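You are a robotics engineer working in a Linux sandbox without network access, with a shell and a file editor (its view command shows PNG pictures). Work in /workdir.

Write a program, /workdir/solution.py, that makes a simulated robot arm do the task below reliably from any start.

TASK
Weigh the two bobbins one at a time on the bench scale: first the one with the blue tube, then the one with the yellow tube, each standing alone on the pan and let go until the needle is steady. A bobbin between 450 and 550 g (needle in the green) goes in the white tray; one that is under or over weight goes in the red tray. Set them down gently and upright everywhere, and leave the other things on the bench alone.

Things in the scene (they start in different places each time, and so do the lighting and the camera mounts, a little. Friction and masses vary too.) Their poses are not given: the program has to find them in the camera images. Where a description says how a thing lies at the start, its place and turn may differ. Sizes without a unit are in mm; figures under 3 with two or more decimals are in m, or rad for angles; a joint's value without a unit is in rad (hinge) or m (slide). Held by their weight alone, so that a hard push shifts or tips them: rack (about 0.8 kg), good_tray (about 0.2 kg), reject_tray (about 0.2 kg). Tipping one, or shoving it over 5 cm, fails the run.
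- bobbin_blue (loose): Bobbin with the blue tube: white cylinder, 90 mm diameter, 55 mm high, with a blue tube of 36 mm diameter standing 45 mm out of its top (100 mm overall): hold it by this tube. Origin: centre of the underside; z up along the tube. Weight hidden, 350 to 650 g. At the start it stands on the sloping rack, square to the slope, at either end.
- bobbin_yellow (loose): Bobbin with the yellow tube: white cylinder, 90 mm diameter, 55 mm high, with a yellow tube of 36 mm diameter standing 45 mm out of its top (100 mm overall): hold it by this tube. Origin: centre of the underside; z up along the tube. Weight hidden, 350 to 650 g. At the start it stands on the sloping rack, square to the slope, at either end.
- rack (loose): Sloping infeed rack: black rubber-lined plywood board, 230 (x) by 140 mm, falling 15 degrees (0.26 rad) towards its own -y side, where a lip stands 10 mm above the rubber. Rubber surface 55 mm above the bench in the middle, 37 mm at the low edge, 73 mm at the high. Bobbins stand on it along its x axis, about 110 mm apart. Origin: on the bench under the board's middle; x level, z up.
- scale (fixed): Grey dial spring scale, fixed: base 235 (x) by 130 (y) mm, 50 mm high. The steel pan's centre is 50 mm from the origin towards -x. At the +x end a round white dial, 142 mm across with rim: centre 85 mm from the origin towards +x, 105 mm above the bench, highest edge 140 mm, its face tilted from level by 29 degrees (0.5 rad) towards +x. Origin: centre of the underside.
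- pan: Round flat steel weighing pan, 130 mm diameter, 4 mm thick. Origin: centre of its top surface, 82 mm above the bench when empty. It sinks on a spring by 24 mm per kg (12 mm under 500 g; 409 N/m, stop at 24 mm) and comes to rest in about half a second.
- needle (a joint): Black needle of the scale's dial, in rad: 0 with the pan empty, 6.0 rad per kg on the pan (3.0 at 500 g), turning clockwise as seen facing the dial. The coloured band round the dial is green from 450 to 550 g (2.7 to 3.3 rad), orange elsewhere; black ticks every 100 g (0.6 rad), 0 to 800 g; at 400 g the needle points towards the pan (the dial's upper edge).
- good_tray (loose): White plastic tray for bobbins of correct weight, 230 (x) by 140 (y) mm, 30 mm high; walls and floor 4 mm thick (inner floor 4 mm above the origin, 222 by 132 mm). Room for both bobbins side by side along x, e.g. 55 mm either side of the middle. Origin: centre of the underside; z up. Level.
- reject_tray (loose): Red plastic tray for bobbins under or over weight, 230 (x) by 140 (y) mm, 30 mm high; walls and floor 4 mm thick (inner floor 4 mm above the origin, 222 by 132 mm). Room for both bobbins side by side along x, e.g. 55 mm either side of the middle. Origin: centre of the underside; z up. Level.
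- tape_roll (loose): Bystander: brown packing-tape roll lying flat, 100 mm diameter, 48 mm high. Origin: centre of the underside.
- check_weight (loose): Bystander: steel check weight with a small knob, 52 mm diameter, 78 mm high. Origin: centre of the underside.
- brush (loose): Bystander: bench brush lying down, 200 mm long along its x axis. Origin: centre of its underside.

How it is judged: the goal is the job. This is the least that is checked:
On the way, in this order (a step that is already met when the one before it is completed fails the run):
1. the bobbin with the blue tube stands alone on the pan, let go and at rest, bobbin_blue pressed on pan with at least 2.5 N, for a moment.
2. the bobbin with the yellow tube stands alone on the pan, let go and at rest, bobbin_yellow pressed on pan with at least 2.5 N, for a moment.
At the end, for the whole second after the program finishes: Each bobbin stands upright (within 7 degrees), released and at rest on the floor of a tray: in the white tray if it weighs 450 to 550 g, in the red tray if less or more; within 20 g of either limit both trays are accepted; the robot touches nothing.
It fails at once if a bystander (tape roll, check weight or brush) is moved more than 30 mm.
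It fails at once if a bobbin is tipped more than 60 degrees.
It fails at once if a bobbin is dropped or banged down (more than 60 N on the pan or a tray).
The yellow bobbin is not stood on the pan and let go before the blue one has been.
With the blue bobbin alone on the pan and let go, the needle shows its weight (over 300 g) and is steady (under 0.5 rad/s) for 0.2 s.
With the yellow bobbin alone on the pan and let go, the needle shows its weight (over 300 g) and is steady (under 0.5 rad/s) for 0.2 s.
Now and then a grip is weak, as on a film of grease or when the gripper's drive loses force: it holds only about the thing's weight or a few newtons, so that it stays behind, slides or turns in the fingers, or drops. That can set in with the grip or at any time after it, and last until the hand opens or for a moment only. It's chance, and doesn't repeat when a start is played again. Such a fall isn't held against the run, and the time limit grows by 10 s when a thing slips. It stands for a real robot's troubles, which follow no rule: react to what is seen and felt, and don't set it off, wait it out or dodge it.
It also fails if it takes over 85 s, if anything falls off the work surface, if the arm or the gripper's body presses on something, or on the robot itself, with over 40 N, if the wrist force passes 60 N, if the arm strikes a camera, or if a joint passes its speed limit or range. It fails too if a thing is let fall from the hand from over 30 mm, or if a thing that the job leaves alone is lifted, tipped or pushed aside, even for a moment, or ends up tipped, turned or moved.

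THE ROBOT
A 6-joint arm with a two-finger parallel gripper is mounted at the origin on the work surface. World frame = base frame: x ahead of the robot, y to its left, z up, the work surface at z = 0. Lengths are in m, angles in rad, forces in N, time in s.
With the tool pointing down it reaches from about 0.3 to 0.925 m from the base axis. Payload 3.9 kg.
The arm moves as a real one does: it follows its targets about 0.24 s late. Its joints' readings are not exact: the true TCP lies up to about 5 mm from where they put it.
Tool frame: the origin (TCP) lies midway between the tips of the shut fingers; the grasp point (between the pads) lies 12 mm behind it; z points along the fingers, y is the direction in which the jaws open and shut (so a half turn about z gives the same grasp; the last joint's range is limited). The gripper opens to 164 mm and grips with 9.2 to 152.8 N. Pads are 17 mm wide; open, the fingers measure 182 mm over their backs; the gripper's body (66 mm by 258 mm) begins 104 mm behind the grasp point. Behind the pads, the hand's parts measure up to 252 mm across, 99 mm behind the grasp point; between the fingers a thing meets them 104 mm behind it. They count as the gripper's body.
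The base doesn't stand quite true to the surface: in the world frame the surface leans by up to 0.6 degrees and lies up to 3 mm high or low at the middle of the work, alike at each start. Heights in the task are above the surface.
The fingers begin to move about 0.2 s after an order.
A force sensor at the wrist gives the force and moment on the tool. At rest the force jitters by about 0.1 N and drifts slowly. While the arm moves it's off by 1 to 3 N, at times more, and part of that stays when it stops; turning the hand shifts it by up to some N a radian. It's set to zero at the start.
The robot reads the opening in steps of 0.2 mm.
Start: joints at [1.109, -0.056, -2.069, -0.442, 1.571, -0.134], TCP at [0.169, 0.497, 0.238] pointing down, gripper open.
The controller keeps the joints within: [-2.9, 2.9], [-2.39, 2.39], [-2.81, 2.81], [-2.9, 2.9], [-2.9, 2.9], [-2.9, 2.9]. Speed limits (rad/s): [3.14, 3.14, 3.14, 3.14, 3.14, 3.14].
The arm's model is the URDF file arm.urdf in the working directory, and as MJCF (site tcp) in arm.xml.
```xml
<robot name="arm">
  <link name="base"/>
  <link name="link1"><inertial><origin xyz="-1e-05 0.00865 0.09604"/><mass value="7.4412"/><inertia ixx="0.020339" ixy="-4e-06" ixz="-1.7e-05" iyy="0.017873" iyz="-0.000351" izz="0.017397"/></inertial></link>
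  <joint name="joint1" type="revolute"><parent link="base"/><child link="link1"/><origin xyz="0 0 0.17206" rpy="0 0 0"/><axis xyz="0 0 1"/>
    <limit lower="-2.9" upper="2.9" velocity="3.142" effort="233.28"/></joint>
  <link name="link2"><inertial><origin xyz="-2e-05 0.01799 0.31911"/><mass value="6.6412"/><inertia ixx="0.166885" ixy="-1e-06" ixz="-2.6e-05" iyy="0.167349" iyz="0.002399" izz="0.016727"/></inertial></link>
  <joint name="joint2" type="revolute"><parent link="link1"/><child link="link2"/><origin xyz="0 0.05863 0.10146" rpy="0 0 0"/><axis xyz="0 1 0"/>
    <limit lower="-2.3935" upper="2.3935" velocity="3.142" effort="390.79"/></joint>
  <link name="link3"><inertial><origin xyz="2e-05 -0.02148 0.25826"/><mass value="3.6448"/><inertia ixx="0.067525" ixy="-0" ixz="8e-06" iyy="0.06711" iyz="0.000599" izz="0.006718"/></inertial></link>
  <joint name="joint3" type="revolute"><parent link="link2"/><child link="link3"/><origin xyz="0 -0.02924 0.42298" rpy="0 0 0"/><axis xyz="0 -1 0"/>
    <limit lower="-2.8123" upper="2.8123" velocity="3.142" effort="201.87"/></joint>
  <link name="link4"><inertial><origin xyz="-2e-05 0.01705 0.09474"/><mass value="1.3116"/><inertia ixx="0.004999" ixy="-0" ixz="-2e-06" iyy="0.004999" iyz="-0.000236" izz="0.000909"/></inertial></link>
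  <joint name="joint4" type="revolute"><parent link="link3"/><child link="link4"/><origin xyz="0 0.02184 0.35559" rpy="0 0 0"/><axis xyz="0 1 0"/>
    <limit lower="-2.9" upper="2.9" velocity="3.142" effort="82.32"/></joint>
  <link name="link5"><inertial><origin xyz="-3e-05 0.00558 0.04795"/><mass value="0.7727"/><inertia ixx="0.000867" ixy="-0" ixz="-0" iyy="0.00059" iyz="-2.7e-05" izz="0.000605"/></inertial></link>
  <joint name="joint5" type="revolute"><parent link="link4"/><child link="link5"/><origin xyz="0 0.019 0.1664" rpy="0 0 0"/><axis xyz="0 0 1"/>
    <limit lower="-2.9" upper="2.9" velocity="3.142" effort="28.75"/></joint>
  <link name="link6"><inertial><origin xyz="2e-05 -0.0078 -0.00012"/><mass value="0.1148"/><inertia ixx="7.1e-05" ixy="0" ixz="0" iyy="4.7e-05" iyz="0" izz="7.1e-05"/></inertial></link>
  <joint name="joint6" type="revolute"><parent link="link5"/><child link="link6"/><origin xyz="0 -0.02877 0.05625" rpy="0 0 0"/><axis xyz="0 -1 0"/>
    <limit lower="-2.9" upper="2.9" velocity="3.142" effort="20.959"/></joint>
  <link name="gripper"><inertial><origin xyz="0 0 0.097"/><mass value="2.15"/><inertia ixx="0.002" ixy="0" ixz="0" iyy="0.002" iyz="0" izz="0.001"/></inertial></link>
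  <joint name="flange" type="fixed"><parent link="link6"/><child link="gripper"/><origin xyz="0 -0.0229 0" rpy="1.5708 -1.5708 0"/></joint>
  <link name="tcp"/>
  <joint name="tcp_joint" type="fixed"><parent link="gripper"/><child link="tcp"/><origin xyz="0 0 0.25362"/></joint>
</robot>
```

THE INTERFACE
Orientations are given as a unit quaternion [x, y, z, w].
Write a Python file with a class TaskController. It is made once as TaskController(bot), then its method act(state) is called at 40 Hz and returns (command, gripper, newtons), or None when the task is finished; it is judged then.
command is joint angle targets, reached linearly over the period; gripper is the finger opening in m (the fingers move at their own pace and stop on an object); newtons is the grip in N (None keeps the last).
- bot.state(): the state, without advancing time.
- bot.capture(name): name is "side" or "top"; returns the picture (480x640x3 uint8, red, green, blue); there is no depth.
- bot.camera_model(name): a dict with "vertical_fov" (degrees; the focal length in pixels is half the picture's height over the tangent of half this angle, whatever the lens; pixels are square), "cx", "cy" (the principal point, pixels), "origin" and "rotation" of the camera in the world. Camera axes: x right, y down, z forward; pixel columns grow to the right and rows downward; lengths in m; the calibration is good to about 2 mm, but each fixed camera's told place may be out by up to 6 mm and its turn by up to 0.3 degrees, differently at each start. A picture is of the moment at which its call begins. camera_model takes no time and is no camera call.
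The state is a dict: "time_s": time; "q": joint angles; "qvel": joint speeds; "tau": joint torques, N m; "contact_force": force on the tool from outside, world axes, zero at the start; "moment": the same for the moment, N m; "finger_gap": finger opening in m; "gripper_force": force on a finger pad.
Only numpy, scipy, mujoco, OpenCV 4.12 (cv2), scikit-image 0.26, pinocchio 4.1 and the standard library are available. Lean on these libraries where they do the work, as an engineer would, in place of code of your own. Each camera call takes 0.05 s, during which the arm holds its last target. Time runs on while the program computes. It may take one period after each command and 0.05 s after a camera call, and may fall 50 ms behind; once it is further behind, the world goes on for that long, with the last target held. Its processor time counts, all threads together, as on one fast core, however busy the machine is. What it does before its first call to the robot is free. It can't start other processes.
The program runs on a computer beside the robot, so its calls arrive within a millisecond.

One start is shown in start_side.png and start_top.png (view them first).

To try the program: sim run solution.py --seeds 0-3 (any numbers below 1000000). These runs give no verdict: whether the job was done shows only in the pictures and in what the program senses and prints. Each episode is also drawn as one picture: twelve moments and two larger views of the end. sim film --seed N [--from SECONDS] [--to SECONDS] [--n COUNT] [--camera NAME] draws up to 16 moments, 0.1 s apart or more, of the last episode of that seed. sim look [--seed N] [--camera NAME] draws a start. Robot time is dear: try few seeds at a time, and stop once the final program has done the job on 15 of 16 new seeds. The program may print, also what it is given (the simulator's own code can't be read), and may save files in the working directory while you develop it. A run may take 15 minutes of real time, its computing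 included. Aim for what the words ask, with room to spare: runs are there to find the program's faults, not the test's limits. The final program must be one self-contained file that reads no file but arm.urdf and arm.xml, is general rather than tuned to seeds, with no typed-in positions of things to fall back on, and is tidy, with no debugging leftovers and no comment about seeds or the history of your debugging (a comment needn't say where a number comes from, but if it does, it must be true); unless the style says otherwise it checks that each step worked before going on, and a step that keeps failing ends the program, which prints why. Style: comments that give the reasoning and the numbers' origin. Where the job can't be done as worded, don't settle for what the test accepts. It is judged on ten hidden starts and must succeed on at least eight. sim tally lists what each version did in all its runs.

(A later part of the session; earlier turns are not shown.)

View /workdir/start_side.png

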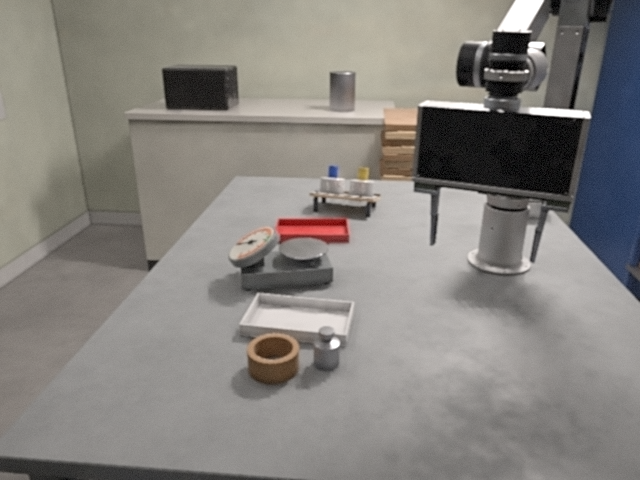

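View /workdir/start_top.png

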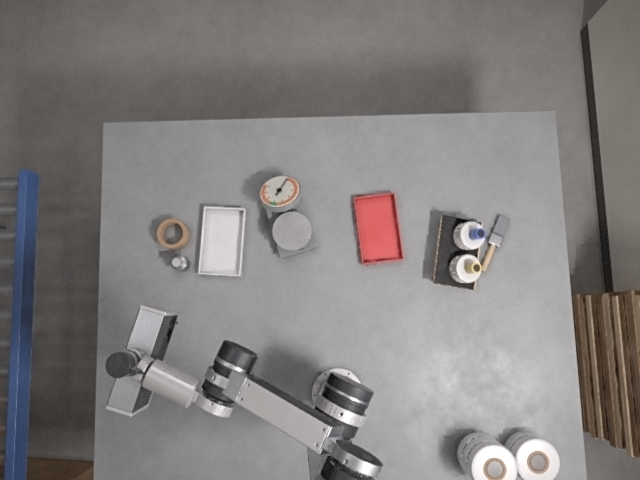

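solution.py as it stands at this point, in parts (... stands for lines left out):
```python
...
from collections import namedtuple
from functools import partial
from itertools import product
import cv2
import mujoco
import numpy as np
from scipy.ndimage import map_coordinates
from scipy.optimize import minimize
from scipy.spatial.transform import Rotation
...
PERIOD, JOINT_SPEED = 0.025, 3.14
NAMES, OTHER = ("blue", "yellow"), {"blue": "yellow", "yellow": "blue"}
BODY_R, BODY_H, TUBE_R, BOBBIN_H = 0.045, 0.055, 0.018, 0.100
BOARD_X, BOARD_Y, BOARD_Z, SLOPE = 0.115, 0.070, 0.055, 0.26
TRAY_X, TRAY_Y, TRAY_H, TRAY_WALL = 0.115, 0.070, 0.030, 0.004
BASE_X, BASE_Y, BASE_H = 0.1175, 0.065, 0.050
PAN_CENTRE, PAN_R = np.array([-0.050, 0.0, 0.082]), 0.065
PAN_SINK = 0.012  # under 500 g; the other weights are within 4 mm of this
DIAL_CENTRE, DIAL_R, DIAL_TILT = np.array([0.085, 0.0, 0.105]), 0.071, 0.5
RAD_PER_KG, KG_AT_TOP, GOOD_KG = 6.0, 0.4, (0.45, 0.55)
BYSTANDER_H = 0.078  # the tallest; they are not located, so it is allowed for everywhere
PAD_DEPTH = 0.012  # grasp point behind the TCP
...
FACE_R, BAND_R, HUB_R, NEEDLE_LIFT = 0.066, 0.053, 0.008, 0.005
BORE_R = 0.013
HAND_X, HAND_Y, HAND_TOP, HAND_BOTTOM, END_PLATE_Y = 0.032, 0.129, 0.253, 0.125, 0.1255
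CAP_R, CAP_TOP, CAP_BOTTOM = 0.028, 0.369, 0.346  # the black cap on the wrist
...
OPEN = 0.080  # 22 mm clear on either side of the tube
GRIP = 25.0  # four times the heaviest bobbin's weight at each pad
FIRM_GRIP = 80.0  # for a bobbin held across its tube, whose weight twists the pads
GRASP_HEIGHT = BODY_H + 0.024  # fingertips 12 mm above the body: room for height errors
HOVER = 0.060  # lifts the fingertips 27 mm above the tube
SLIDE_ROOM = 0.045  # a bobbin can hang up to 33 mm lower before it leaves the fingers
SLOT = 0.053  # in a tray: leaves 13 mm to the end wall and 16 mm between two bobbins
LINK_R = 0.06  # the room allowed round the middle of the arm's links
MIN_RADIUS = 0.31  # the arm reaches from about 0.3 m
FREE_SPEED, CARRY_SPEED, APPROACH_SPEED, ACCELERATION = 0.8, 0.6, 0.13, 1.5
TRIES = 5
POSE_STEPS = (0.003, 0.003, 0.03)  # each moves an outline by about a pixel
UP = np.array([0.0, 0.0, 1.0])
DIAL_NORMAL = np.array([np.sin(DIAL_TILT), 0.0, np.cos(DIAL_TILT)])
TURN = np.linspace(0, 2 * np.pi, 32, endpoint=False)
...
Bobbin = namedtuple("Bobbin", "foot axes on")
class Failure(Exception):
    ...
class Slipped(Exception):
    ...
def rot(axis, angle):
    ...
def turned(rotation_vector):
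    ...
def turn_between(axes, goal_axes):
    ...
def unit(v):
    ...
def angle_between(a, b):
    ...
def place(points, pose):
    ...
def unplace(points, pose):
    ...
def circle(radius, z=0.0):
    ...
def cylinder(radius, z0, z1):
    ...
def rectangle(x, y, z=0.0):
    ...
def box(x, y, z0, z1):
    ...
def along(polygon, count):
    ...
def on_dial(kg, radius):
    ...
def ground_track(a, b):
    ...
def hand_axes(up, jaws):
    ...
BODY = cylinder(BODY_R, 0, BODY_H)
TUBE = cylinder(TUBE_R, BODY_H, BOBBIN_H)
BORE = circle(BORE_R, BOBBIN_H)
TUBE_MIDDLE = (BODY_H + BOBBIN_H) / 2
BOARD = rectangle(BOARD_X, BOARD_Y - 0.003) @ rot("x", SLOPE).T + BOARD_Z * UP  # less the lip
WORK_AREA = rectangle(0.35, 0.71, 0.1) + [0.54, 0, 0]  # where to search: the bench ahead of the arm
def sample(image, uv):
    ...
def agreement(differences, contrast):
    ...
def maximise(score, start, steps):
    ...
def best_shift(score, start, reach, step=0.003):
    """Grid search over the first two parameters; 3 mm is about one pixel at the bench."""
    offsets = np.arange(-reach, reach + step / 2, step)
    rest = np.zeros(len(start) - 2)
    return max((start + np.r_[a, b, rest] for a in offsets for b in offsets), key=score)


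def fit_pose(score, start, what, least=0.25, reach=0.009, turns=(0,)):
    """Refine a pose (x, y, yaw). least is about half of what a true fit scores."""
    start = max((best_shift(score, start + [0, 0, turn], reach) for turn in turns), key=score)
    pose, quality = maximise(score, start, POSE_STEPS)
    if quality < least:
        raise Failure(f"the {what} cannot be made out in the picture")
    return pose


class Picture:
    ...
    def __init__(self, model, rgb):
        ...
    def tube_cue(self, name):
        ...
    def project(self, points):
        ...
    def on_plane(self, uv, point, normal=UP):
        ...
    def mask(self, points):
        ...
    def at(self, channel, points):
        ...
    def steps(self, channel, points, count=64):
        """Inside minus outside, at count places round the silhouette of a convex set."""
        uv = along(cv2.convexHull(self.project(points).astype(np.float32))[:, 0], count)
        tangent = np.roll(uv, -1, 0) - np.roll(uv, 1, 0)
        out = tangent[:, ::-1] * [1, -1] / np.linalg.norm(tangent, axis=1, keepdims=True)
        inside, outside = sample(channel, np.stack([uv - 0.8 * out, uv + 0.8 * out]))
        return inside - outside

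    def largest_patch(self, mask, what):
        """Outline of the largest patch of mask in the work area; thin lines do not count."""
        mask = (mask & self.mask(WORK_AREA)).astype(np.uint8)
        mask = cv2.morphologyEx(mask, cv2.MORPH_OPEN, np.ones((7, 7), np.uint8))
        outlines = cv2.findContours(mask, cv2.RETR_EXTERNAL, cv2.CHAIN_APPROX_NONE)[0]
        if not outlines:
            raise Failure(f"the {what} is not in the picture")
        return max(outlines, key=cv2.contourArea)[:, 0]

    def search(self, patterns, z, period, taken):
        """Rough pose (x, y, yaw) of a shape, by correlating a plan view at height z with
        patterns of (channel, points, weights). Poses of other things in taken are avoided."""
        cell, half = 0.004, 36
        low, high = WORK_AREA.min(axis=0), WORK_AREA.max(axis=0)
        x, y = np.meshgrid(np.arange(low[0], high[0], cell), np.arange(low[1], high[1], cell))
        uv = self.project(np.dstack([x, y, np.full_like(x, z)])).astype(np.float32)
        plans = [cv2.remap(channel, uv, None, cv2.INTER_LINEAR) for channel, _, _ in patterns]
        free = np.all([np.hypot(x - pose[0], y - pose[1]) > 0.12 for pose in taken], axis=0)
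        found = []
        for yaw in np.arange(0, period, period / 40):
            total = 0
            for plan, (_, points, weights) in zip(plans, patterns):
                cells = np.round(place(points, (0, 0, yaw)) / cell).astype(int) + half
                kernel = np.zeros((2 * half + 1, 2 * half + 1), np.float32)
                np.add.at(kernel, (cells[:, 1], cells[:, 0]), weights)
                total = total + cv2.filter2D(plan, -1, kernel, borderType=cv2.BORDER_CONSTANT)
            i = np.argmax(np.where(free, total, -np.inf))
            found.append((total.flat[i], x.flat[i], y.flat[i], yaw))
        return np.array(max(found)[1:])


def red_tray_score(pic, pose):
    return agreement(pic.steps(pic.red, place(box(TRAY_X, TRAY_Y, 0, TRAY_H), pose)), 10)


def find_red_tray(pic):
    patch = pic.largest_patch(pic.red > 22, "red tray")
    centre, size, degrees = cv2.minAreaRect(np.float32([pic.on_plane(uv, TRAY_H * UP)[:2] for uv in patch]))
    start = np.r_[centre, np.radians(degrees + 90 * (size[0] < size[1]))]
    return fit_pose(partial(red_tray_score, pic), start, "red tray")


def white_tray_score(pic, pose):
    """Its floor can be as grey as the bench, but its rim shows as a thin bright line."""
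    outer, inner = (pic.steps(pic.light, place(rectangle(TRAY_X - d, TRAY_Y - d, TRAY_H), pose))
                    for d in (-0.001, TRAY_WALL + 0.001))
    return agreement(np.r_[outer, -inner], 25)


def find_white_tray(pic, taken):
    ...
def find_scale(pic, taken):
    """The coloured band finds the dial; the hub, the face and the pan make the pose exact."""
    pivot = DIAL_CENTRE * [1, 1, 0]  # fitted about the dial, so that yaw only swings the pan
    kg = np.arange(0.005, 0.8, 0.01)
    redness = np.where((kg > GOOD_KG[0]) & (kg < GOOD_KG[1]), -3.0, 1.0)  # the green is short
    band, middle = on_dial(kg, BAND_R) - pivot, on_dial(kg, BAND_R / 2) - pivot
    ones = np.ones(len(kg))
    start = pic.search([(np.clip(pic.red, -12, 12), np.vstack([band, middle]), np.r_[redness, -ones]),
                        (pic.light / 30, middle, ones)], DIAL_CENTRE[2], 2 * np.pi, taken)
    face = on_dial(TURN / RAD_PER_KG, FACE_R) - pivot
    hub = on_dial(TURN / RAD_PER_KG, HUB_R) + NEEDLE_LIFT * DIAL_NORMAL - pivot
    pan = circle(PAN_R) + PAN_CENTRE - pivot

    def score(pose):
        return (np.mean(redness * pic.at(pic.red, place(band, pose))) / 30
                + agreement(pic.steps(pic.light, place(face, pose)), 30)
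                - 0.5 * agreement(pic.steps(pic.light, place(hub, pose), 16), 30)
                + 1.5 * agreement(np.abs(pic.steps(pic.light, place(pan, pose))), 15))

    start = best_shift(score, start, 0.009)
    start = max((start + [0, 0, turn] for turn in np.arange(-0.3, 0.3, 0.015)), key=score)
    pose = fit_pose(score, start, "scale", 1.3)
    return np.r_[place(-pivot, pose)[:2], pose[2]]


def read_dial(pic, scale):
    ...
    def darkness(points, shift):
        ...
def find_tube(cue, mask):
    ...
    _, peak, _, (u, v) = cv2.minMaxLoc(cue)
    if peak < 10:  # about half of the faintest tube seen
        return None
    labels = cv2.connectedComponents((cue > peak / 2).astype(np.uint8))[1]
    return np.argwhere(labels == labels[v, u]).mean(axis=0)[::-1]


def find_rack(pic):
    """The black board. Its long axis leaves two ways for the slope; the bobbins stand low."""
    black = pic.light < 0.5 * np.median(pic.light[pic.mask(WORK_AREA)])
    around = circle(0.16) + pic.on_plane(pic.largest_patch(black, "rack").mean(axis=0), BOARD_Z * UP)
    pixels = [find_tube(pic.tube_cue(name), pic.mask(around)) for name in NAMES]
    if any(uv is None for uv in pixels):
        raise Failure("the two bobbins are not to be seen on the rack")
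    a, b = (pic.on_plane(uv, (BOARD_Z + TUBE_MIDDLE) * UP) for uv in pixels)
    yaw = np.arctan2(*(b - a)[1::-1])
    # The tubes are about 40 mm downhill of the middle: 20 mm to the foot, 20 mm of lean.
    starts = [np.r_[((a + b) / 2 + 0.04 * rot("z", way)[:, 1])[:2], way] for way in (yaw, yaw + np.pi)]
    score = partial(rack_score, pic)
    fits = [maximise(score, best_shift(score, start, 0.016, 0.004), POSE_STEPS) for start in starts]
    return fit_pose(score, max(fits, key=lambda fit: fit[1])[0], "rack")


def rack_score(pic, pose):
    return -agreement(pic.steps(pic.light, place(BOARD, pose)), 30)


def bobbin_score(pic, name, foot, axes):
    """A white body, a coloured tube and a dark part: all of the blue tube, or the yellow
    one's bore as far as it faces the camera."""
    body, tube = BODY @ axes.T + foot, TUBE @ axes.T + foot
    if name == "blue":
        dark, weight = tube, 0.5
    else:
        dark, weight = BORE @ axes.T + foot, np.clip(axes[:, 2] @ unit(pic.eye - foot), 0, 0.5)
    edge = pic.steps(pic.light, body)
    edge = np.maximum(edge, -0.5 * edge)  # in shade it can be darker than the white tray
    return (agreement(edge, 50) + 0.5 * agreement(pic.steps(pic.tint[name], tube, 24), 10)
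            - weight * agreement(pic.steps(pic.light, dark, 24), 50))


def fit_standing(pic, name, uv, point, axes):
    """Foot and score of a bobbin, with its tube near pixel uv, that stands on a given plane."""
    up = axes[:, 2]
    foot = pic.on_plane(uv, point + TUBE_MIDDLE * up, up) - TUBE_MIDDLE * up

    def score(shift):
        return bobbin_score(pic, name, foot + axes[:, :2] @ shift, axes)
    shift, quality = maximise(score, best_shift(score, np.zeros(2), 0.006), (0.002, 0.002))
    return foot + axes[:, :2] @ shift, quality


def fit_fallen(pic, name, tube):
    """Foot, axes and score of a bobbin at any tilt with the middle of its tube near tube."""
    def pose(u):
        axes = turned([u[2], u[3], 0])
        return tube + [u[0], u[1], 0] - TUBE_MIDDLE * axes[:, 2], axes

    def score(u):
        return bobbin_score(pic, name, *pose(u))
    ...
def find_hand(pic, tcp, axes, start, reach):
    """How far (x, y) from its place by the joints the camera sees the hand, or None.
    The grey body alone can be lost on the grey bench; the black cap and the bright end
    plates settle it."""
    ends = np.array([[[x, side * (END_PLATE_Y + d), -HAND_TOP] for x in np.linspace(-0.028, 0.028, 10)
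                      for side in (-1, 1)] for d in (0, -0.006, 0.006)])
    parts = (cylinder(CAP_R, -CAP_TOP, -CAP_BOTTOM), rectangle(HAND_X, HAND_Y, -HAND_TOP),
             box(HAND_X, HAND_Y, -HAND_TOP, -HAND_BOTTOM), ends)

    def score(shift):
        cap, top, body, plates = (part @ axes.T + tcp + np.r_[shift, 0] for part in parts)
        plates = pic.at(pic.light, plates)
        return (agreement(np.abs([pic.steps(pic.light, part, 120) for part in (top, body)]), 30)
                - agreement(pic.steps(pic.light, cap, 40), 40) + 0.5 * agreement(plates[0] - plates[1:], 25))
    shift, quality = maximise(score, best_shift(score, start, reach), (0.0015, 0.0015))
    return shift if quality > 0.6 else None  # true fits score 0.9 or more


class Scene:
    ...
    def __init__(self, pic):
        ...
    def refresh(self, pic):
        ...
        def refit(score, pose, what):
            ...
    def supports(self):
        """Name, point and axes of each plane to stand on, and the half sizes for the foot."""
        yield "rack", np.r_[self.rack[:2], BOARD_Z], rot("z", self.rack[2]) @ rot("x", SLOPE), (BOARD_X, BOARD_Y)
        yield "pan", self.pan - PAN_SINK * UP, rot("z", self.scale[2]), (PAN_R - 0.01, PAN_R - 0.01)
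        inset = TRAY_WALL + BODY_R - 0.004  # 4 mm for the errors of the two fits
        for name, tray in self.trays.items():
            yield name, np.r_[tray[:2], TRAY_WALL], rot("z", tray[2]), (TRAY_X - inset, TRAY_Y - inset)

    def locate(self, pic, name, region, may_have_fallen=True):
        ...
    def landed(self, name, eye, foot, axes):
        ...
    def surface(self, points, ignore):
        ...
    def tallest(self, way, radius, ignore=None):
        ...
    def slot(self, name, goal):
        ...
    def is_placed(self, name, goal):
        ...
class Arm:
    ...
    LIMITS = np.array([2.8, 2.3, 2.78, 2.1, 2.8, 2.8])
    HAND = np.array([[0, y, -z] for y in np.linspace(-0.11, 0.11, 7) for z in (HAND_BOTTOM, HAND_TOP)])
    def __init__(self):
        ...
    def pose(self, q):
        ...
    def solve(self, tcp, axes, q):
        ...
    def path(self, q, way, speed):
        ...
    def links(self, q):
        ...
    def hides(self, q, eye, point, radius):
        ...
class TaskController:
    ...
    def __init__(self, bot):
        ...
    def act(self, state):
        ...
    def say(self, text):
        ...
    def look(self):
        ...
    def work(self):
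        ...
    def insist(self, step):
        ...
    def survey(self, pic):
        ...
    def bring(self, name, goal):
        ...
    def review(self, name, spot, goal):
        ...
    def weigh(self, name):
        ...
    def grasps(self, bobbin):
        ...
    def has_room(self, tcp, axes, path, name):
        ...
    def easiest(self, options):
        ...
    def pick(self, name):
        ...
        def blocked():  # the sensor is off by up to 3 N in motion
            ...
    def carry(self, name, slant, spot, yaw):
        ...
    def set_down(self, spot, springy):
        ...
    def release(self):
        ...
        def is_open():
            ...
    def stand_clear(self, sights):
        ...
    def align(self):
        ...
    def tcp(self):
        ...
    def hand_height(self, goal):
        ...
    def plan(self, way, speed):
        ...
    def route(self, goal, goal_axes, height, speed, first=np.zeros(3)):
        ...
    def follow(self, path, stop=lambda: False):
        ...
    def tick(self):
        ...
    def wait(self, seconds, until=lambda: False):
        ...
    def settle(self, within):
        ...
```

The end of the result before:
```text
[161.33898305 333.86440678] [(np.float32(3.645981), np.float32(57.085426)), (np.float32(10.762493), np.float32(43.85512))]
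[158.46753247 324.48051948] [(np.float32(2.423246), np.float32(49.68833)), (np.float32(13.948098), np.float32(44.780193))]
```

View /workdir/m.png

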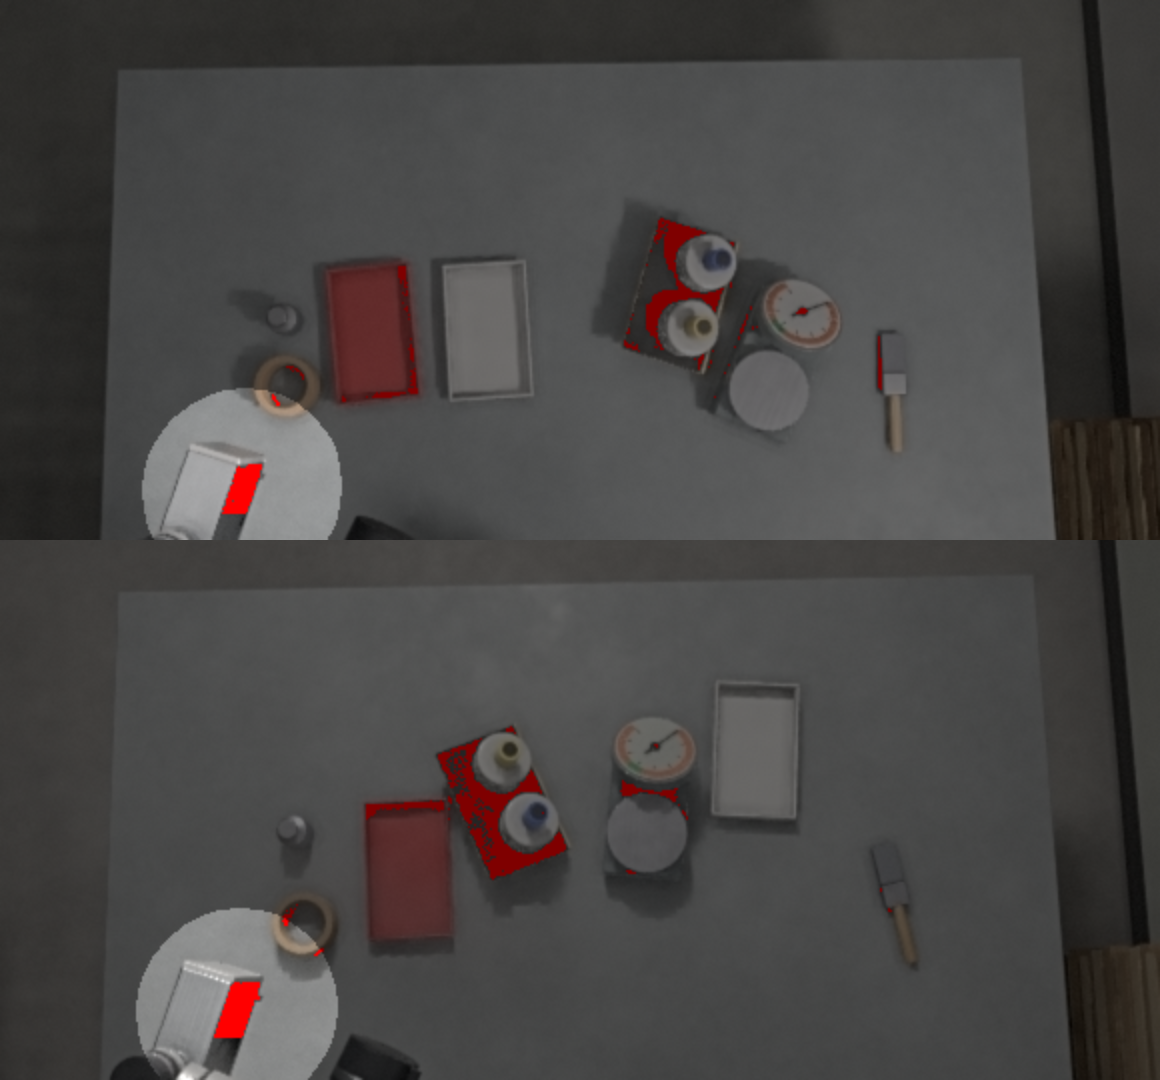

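```bash
cd /workdir; python - <<'E'
s=open('solution.py').read()
def block(a,b,new):
    global s
    i=s.index(a);j=s.index(b,i);s=s[:i]+new+s[j:]
block("def find_rack(pic)","    yaw = np.arctan2",'''def find_rack(pic):
    """Found by its bobbins, since the rubber can shine grey: nothing else on the bench is blue,
    and the yellow tube is 110 mm from the blue one. Their line leaves two ways for the slope."""
    region, tubes = WORK_AREA, []
    for name in NAMES:
        uv = find_tube(pic.tube_cue(name), pic.mask(region))
        if uv is None:
            raise Failure(f"the {name} tube is not in the picture")
        tubes.append(pic.on_plane(uv, (BOARD_Z + TUBE_MIDDLE) * UP))
        region = tubes[0] + circle(0.15)
    a, b = tubes
''')
block("    def largest_patch","    def search","")
block("def find_red_tray","    start = np.r_[centre",'''def find_red_tray(pic):
    red = ((pic.red > 22) & pic.mask(WORK_AREA)).astype(np.uint8)
    red = cv2.morphologyEx(red, cv2.MORPH_OPEN, np.ones((7, 7), np.uint8))  # removes the dial's band
    patches = cv2.findContours(red, cv2.RETR_EXTERNAL, cv2.CHAIN_APPROX_SIMPLE)[0]
    if not patches:
        raise Failure("the red tray is not in the picture")
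    outline = [pic.on_plane(uv, TRAY_H * UP)[:2] for uv in max(patches, key=cv2.contourArea)[:, 0]]
    centre, size, degrees = cv2.minAreaRect(np.float32(outline))
''')
open('solution.py','w').write(s)
E
cat > t12.py <<'E'
import solution;from solution import *
import pickle,glob,sys
from multiprocessing import Pool
A=Arm();om=solution.maximise;of=solution.fit_pose
def one(f):
    d=pickle.load(open(f,'rb'));pic=Picture(d['cam'],d['im']);Q={};last=[0]
    def m(*a):r=om(*a);last[0]=r[1];return r
    def fp(sc,st,what,*a,**k):r=of(sc,st,what,*a,**k);Q[what]=last[0];return r
    solution.maximise=m;solution.fit_pose=fp
    h=find_hand(pic,*A.pose(d['state']['q']),np.zeros(2),.024);Q['hand']=last[0]
    try:S=Scene(pic)
    except Failure as e:return f+' FAIL '+str(e),None
    _,p,ax,_=next(S.supports());W=pic.mask(WORK_AREA);cue=[]
    for n in NAMES:
        mk=pic.mask(S.bobbins[n].foot+cylinder(.045,.05,.11));c=pic.tube_cue(n)
        R=W if n=='blue' else pic.mask(S.bobbins['blue'].foot+.077*ax[:,2]+circle(.15))
        cue+=[(c*mk).max(),(c*R*~mk).max()]
    wrong=np.r_[S.rack[:2]-.04*rot('z',S.rack[2])[:2,1],S.rack[2]+np.pi];sc=partial(rack_score,pic);wq=om(sc,best_shift(sc,wrong,.02,.004),POSE_STEPS)[1]
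    o=np.array([150,150]);k=1.25
    v=cv2.warpAffine(d['im'][:,:,::-1],np.array([[k,0,-o[0]*k],[0,k,-o[1]*k]],float),(470,215),flags=cv2.INTER_CUBIC)
    for P in[place(rectangle(TRAY_X,TRAY_Y,TRAY_H),t) for t in S.trays.values()]+[place(BOARD,S.rack),S.pan+circle(PAN_R)]+[BODY@b.axes.T+b.foot for b in S.bobbins.values()]:
        cv2.polylines(v,[cv2.convexHull(((pic.project(P)-o)*k*16).astype(np.int32))],True,(0,255,0),1,cv2.LINE_AA,4)
    cv2.putText(v,f[7:10],(2,14),0,.5,(0,255,255))
    return '%s %s flip %.2f zero %.3f cue %s red %.0f hand %s feet %s'%(f[7:10],' '.join('%s %.2f'%(k[:5],q) for k,q in Q.items()),wq,S.zero,np.round(cue),pic.at(pic.red,np.r_[S.trays['red'][:2],0][None])[0],(h*1e3).round(),[((b.foot-p)@ax*1e3).round()[:2].tolist() for b in S.bobbins.values()]),v
R=Pool(4).map(one,sorted(glob.glob('data/v/*.pkl')))
for t,v in R:print(t)
T=[v for t,v in R[12:] if v is not None];T+=[T[0]*0]*(-len(T)%4);cv2.imwrite('m.png',np.vstack([np.hstack(T[i:i+4]) for i in range(0,len(T),4)]))
E
python t12.py
```

View /workdir/m.png

```text
000 hand 1.17 red t 0.50 rack 0.52 scale 2.62 white 0.49 flip 0.23 zero 0.003 cue [32.  2. 45. 15.] red 38 hand [ 1. -3.] feet [[-55.0, -20.0], [54.0, -21.0]]
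001 hand 1.29 red t 0.47 rack 0.53 scale 2.30 white 0.59 flip 0.25 zero 0.003 cue [47.  8. 46. 18.] red 34 hand [6. 2.] feet [[57.0, -20.0], [-58.0, -17.0]]
002 hand 1.32 red t 0.53 rack 0.56 scale 2.73 white 0.52 flip 0.26 zero 0.000 cue [34.  4. 52. 19.] red 40 hand [-5. 11.] feet [[-59.0, -18.0], [55.0, -18.0]]
003 hand 1.33 red t 0.55 rack 0.48 scale 2.62 white 0.57 flip 0.23 zero 0.003 cue [50.  6. 55. 15.] red 45 hand [5. 5.] feet [[-59.0, -18.0], [56.0, -19.0]]
004 hand 1.26 red t 0.51 rack 0.48 scale 2.36 white 0.54 flip 0.25 zero 0.003 cue [31.  6. 40. 12.] red 38 hand [-1.  2.] feet [[55.0, -18.0], [-59.0, -18.0]]
005 hand 1.27 red t 0.46 rack 0.42 scale 2.28 white 0.50 flip 0.21 zero 0.003 cue [34.  5. 33.  7.] red 37 hand [-3. -1.] feet [[52.0, -22.0], [-55.0, -22.0]]
006 hand 1.38 red t 0.53 rack 0.45 scale 2.41 white 0.52 flip 0.21 zero 0.001 cue [62.  5. 55. 18.] red 43 hand [1. 2.] feet [[-56.0, -17.0], [57.0, -19.0]]
007 hand 1.03 red t 0.53 rack 0.52 scale 2.52 white 0.49 flip 0.23 zero 0.001 cue [45.  2. 53. 16.] red 42 hand [-1. -3.] feet [[-56.0, -19.0], [56.0, -19.0]]
008 hand 1.22 red t 0.52 rack 0.46 scale 2.59 white 0.58 flip 0.29 zero 0.003 cue [45.  3. 56. 14.] red 43 hand [ 1. -0.] feet [[-55.0, -18.0], [55.0, -21.0]]
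009 hand 1.40 red t 0.48 rack 0.49 scale 2.68 white 0.56 flip 0.25 zero 0.003 cue [43.  8. 45. 16.] red 38 hand [8. 4.] feet [[-58.0, -18.0], [59.0, -17.0]]
010 hand 1.28 red t 0.46 rack 0.46 scale 2.59 white 0.48 flip 0.27 zero 0.004 cue [32.  3. 34. 11.] red 31 hand [1. 3.] feet [[54.0, -18.0], [-58.0, -18.0]]
011 hand 1.20 red t 0.52 rack 0.45 scale 2.60 white 0.55 flip 0.28 zero 0.005 cue [62.  7. 53.  8.] red 44 hand [-8.  1.] feet [[-55.0, -18.0], [55.0, -21.0]]
110 hand 1.07 red t 0.50 rack 0.28 scale 2.52 white 0.48 flip 0.18 zero 0.004 cue [37.  2. 41. 16.] red 40 hand [-12.   0.] feet [[-56.0, -19.0], [54.0, -20.0]]
111 hand 1.25 red t 0.53 rack 0.31 scale 2.74 white 0.60 flip 0.24 zero 0.003 cue [57.  4. 44. 16.] red 45 hand [ 2. -6.] feet [[58.0, -20.0], [-54.0, -20.0]]
112 hand 0.82 red t 0.52 rack 0.54 scale 2.60 white 0.45 flip 0.29 zero 0.001 cue [42.  5. 45. 10.] red 43 hand [-2.  9.] feet [[-52.0, -19.0], [54.0, -18.0]]
113 hand 1.21 red t 0.50 rack 0.41 scale 2.49 white 0.51 flip 0.24 zero 0.001 cue [33.  6. 30.  9.] red 38 hand [6. 5.] feet [[-59.0, -18.0], [59.0, -18.0]]
114 hand 1.21 red t 0.49 rack 0.52 scale 2.80 white 0.60 flip 0.23 zero 0.004 cue [56. 12. 40.  8.] red 37 hand [-5. -7.] feet [[-52.0, -17.0], [55.0, -17.0]]
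115 hand 0.96 red t 0.45 rack 0.41 scale 2.60 white 0.55 flip 0.21 zero 0.004 cue [50.  5. 45. 14.] red 34 hand [0. 1.] feet [[-56.0, -19.0], [53.0, -22.0]]
116 hand 1.26 red t 0.45 rack 0.49 scale 2.41 white 0.51 flip 0.22 zero 0.004 cue [49.  6. 32.  7.] red 33 hand [-3.  6.] feet [[-56.0, -19.0], [52.0, -20.0]]
117 hand 1.07 red t 0.49 rack 0.44 scale 2.69 white 0.58 flip 0.21 zero 0.003 cue [63.  5. 59. 10.] red 38 hand [-1.  7.] feet [[56.0, -21.0], [-60.0, -19.0]]
118 hand 1.37 red t 0.55 rack 0.53 scale 2.48 white 0.60 flip 0.26 zero 0.002 cue [44. 12. 23.  6.] red 48 hand [-2.  4.] feet [[56.0, -18.0], [-54.0, -18.0]]
119 hand 1.16 red t 0.60 rack 0.44 scale 2.84 white 0.58 flip 0.23 zero 0.001 cue [56.  8. 45.  7.] red 49 hand [-1.  9.] feet [[56.0, -20.0], [-59.0, -19.0]]
120 hand 1.20 red t 0.50 rack 0.37 scale 2.69 white 0.56 flip 0.23 zero 0.003 cue [51.  7. 40. 14.] red 40 hand [ 1. -8.] feet [[-61.0, -20.0], [52.0, -22.0]]
121 hand 0.95 red t 0.50 rack 0.44 scale 2.54 white 0.50 flip 0.16 zero 0.003 cue [46.  5. 46.  9.] red 41 hand [-4. -6.] feet [[-56.0, -18.0], [57.0, -18.0]]
122 hand 1.17 red t 0.46 rack 0.41 scale 2.61 white 0.46 flip 0.15 zero -0.001 cue [41.  5. 35.  9.] red 41 hand [-6. -1.] feet [[-59.0, -19.0], [55.0, -19.0]]
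123 hand 1.02 red t 0.57 rack 0.44 scale 2.70 white 0.52 flip 0.29 zero 0.001 cue [46.  3. 50. 13.] red 49 hand [2. 6.] feet [[-54.0, -19.0], [55.0, -21.0]]
124 hand 1.12 red t 0.52 rack 0.36 scale 2.81 white 0.56 flip 0.25 zero 0.001 cue [32.  5. 42. 15.] red 42 hand [13.  1.] feet [[56.0, -12.0], [-59.0, -13.0]]
125 hand 1.32 red t 0.47 rack 0.51 scale 2.53 white 0.53 flip 0.26 zero 0.002 cue [50. 11. 35.  6.] red 38 hand [-7.  2.] feet [[52.0, -19.0], [-54.0, -18.0]]
126 hand 1.17 red t 0.53 rack 0.42 scale 2.66 white 0.50 flip 0.17 zero 0.006 cue [46.  7. 34. 15.] red 39 hand [ 0. -3.] feet [[-57.0, -18.0], [58.0, -20.0]]
127 hand 0.95 red t 0.51 rack 0.39 scale 2.65 white 0.43 flip 0.16 zero -0.001 cue [51.  3. 38.  6.] red 40 hand [1. 6.] feet [[58.0, -21.0], [-57.0, -20.0]]
128 hand 1.21 red t 0.52 rack 0.44 scale 2.43 white 0.57 flip 0.23 zero 0.001 cue [50.  7. 48. 18.] red 39 hand [-3.  2.] feet [[58.0, -19.0], [-61.0, -19.0]]
129 hand 1.21 red t 0.51 rack 0.49 scale 2.24 white 0.64 flip 0.28 zero 0.000 cue [52.  4. 50. 22.] red 43 hand [-7.  2.] feet [[52.0, -20.0], [-56.0, -19.0]]
130 hand 1.40 red t 0.51 rack 0.55 scale 2.71 white 0.57 flip 0.29 zero 0.001 cue [40.  4. 52. 14.] red 40 hand [-1.  5.] feet [[55.0, -18.0], [-54.0, -18.0]]
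131 hand 1.19 red t 0.53 rack 0.38 scale 2.05 white 0.55 flip 0.21 zero 0.005 cue [63.  3. 55. 19.] red 41 hand [-5.  1.] feet [[-57.0, -19.0], [56.0, -20.0]]
132 hand 1.35 red t 0.50 rack 0.55 scale 2.59 white 0.52 flip 0.22 zero 0.001 cue [47.  5. 53. 17.] red 39 hand [ 4. -2.] feet [[52.0, -19.0], [-53.0, -18.0]]
133 hand 1.38 red t 0.52 rack 0.53 scale 2.57 white 0.57 flip 0.24 zero 0.005 cue [42.  9. 42. 11.] red 41 hand [5. 4.] feet [[-59.0, -18.0], [54.0, -18.0]]
134 hand 1.12 red t 0.50 rack 0.28 scale 2.56 white 0.56 flip 0.19 zero 0.001 cue [38.  3. 28. 12.] red 41 hand [-2. -5.] feet [[54.0, -21.0], [-60.0, -19.0]]
135 hand 1.33 red t 0.49 rack 0.52 scale 2.58 white 0.61 flip 0.24 zero 0.001 cue [35.  2. 51. 14.] red 43 hand [-4. -4.] feet [[-58.0, -17.0], [54.0, -18.0]]
136 hand 1.25 red t 0.53 rack 0.47 scale 2.43 white 0.43 flip 0.26 zero 0.003 cue [43.  8. 26.  5.] red 38 hand [3. 9.] feet [[52.0, -21.0], [-55.0, -19.0]]
137 hand 1.12 red t 0.49 rack 0.54 scale 2.77 white 0.51 flip 0.23 zero 0.003 cue [48.  5. 47.  9.] red 40 hand [-3.  3.] feet [[-56.0, -20.0], [57.0, -20.0]]
138 hand 1.16 red t 0.44 rack 0.48 scale 2.26 white 0.49 flip 0.19 zero 0.002 cue [48.  5. 33.  4.] red 39 hand [ 0. -2.] feet [[51.0, -19.0], [-54.0, -19.0]]
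139 hand 0.92 red t 0.51 rack 0.53 scale 2.43 white 0.42 flip 0.25 zero 0.002 cue [51.  6. 45.  9.] red 40 hand [ 5. -5.] feet [[-61.0, -19.0], [53.0, -20.0]]
140 hand 1.07 red t 0.54 rack 0.49 scale 2.66 white 0.49 flip 0.23 zero 0.002 cue [46.  7. 44. 11.] red 42 hand [-3.  1.] feet [[-60.0, -19.0], [57.0, -21.0]]
141 hand 1.41 red t 0.52 rack 0.60 scale 2.67 white 0.52 flip 0.22 zero 0.003 cue [59.  6. 45. 16.] red 44 hand [-3. -2.] feet [[52.0, -18.0], [-53.0, -18.0]]
142 hand 1.36 red t 0.51 rack 0.46 scale 2.64 white 0.48 flip 0.26 zero 0.003 cue [65.  4. 42. 10.] red 43 hand [-2. 10.] feet [[-58.0, -19.0], [53.0, -20.0]]
143 hand 1.07 red t 0.48 rack 0.35 scale 2.54 white 0.54 flip 0.19 zero 0.004 cue [39.  5. 34.  5.] red 36 hand [0. 6.] feet [[57.0, -22.0], [-57.0, -20.0]]
144 hand 1.27 red t 0.44 rack 0.45 scale 2.53 white 0.44 flip 0.21 zero 0.005 cue [43.  2. 48. 18.] red 34 hand [-10.   0.] feet [[-55.0, -19.0], [53.0, -19.0]]
145 hand 1.34 red t 0.51 rack 0.51 scale 2.71 white 0.53 flip 0.24 zero 0.002 cue [45.  4. 49. 18.] red 38 hand [-1.  0.] feet [[51.0, -19.0], [-55.0, -18.0]]
146 hand 0.94 red t 0.50 rack 0.42 scale 2.37 white 0.56 flip 0.20 zero -0.002 cue [37.  4. 40.  9.] red 41 hand [-0.  5.] feet [[51.0, -21.0], [-58.0, -19.0]]
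147 hand 1.17 red t 0.51 rack 0.44 scale 2.59 white 0.54 flip 0.17 zero 0.002 cue [55.  5. 50. 17.] red 41 hand [-3. -2.] feet [[-61.0, -21.0], [51.0, -22.0]]
148 hand 0.96 red t 0.48 rack 0.41 scale 2.62 white 0.58 flip 0.16 zero 0.002 cue [53.  5. 46. 20.] red 34 hand [ 0. -4.] feet [[58.0, -21.0], [-53.0, -20.0]]
149 hand 1.08 red t 0.48 rack 0.40 scale 2.47 white 0.55 flip 0.39 zero 0.001 cue [42.  2. 52. 25.] red 38 hand [-4.  2.] feet [[52.0, -19.0], [-56.0, -19.0]]
```

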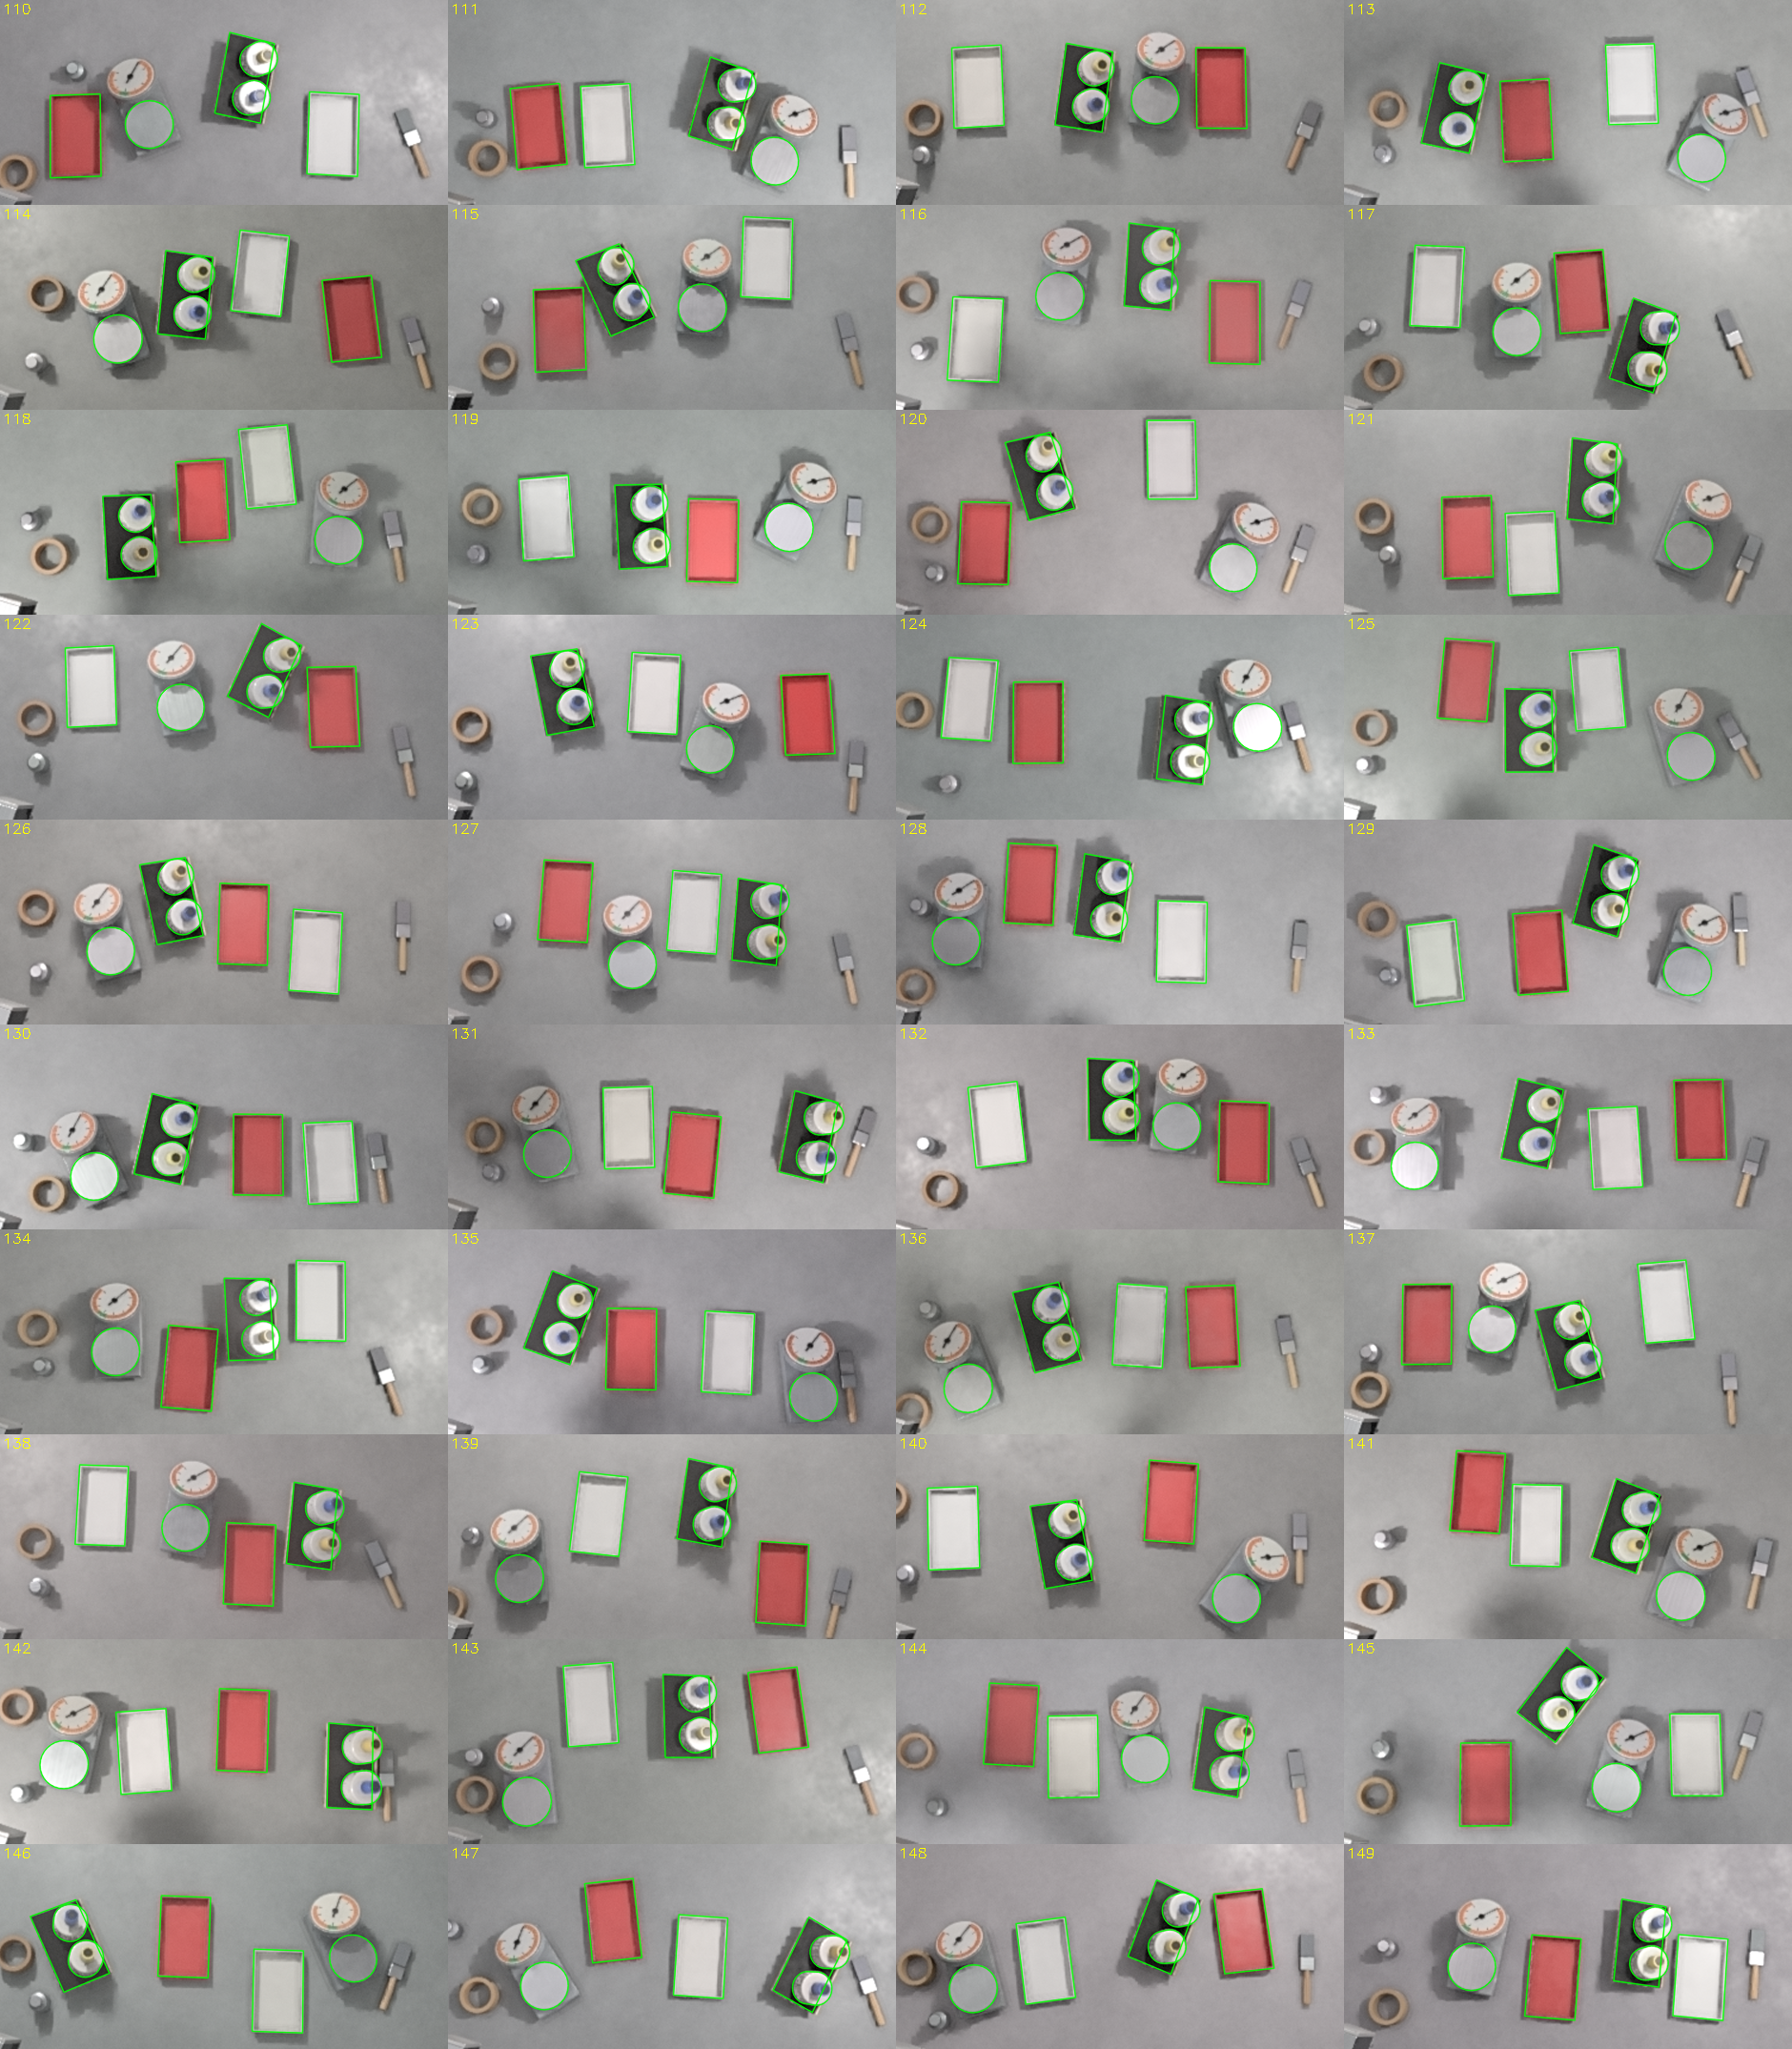

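```bash
cd /workdir; python - <<'E'
s=open('solution.py').read()
def rep(a,b):
    global s
    assert s.count(a)==1,(s.count(a),a); s=s.replace(a,b)
def block(a,b,new):
    global s
    i=s.index(a);j=s.index(b,i);s=s[:i]+new+s[j:]
block("def find_rack(pic)","def bobbin_score",'''def rack_score(pic, pose):
    """Doubled, because shiny rubber and the bobbins over its edge leave it half the contrast."""
    return -2 * agreement(pic.steps(pic.light, place(BOARD, pose)), 30)


def rack_plane(pose):
    """Middle and axes of the rack's sloping surface."""
    return np.r_[pose[:2], BOARD_Z], rot("z", pose[2]) @ rot("x", SLOPE)


def find_rack(pic):
    """Found by its bobbins, since the rubber can shine grey: nothing else on the bench is blue,
    and the yellow tube is about 110 mm from the blue one. Their line leaves two ways for the
    slope, and the board's edges and the bobbins' lean decide together."""
    region, pixels, tubes = WORK_AREA, {}, []
    for name in NAMES:
        pixels[name] = find_tube(pic.tube_cue(name), pic.mask(region))
        if pixels[name] is None:
            raise Failure(f"the {name} tube is not in the picture")
        tubes.append(pic.on_plane(pixels[name], (BOARD_Z + TUBE_MIDDLE) * UP))
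        region = tubes[0] + circle(0.15)
    line, score, fits = tubes[1] - tubes[0], partial(rack_score, pic), []
    for yaw in np.arctan2(line[1], line[0]) + np.array([0, np.pi]):
        # The tubes are about 40 mm downhill of the middle: 20 mm to the foot, 20 mm of lean.
        middle = np.mean(tubes, axis=0) + 0.04 * rot("z", yaw)[:, 1]
        pose, quality = maximise(score, best_shift(score, np.r_[middle[:2], yaw], 0.016, 0.004), POSE_STEPS)
        quality += sum(fit_standing(pic, name, uv, *rack_plane(pose))[1] for name, uv in pixels.items())
        fits.append((quality, pose))
    return fit_pose(score, max(fits, key=lambda fit: fit[0])[1], "rack")


''')
rep('''"rack", np.r_[self.rack[:2], BOARD_Z], rot("z", self.rack[2]) @ rot("x", SLOPE), (''','''"rack", *rack_plane(self.rack), (''')
rep("quality > 0.6 else None  # true fits score 0.9 or more","quality > 0.5 else None  # true fits score 0.8 or more")
rep("least is about half of what a true fit scores","least is about half of what a poor but true fit scores")
rep("Doubled, because shiny rubber and the bobbins over its edge leave it half the contrast.","Doubled, because with a shine on the rubber it can score half of what a tray does.")
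rep('''what, least=0.25,''','''what, least=0.22,''');rep('"scale", 1.3)','"scale", 1.1)')
open('solution.py','w').write(s)
t=open('t12.py').read()
t=t.replace("wq=om(sc,best_shift(sc,wrong,.02,.004),POSE_STEPS)[1]","""wp,wq=om(sc,best_shift(sc,wrong,.02,.004),POSE_STEPS)
    bq=lambda ps:sum(fit_standing(pic,n,find_tube(pic.tube_cue(n),pic.mask(S.bobbins[n].foot+cylinder(.045,.05,.11))),*rack_plane(ps))[1] for n in NAMES);wq=Q['rack']+bq(S.rack)-wq-bq(wp)""")
open('t12.py','w').write(t)
E
python t12.py > o.txt; grep -c FAIL o.txt; awk '{print $1,"rack",$8,"slope margin",$14}' o.txt | sort -k6 -n | head -5;  awk '{print $8}' o.txt | sort -n | head -2; awk 'length>120' solution.py
```

```text
0
124 rack 0.73 slope margin 0.92
134 rack 0.55 slope margin 0.92
149 rack 0.81 slope margin 0.96
143 rack 0.70 slope margin 1.14
110 rack 0.57 slope margin 1.22
0.55
0.57
```

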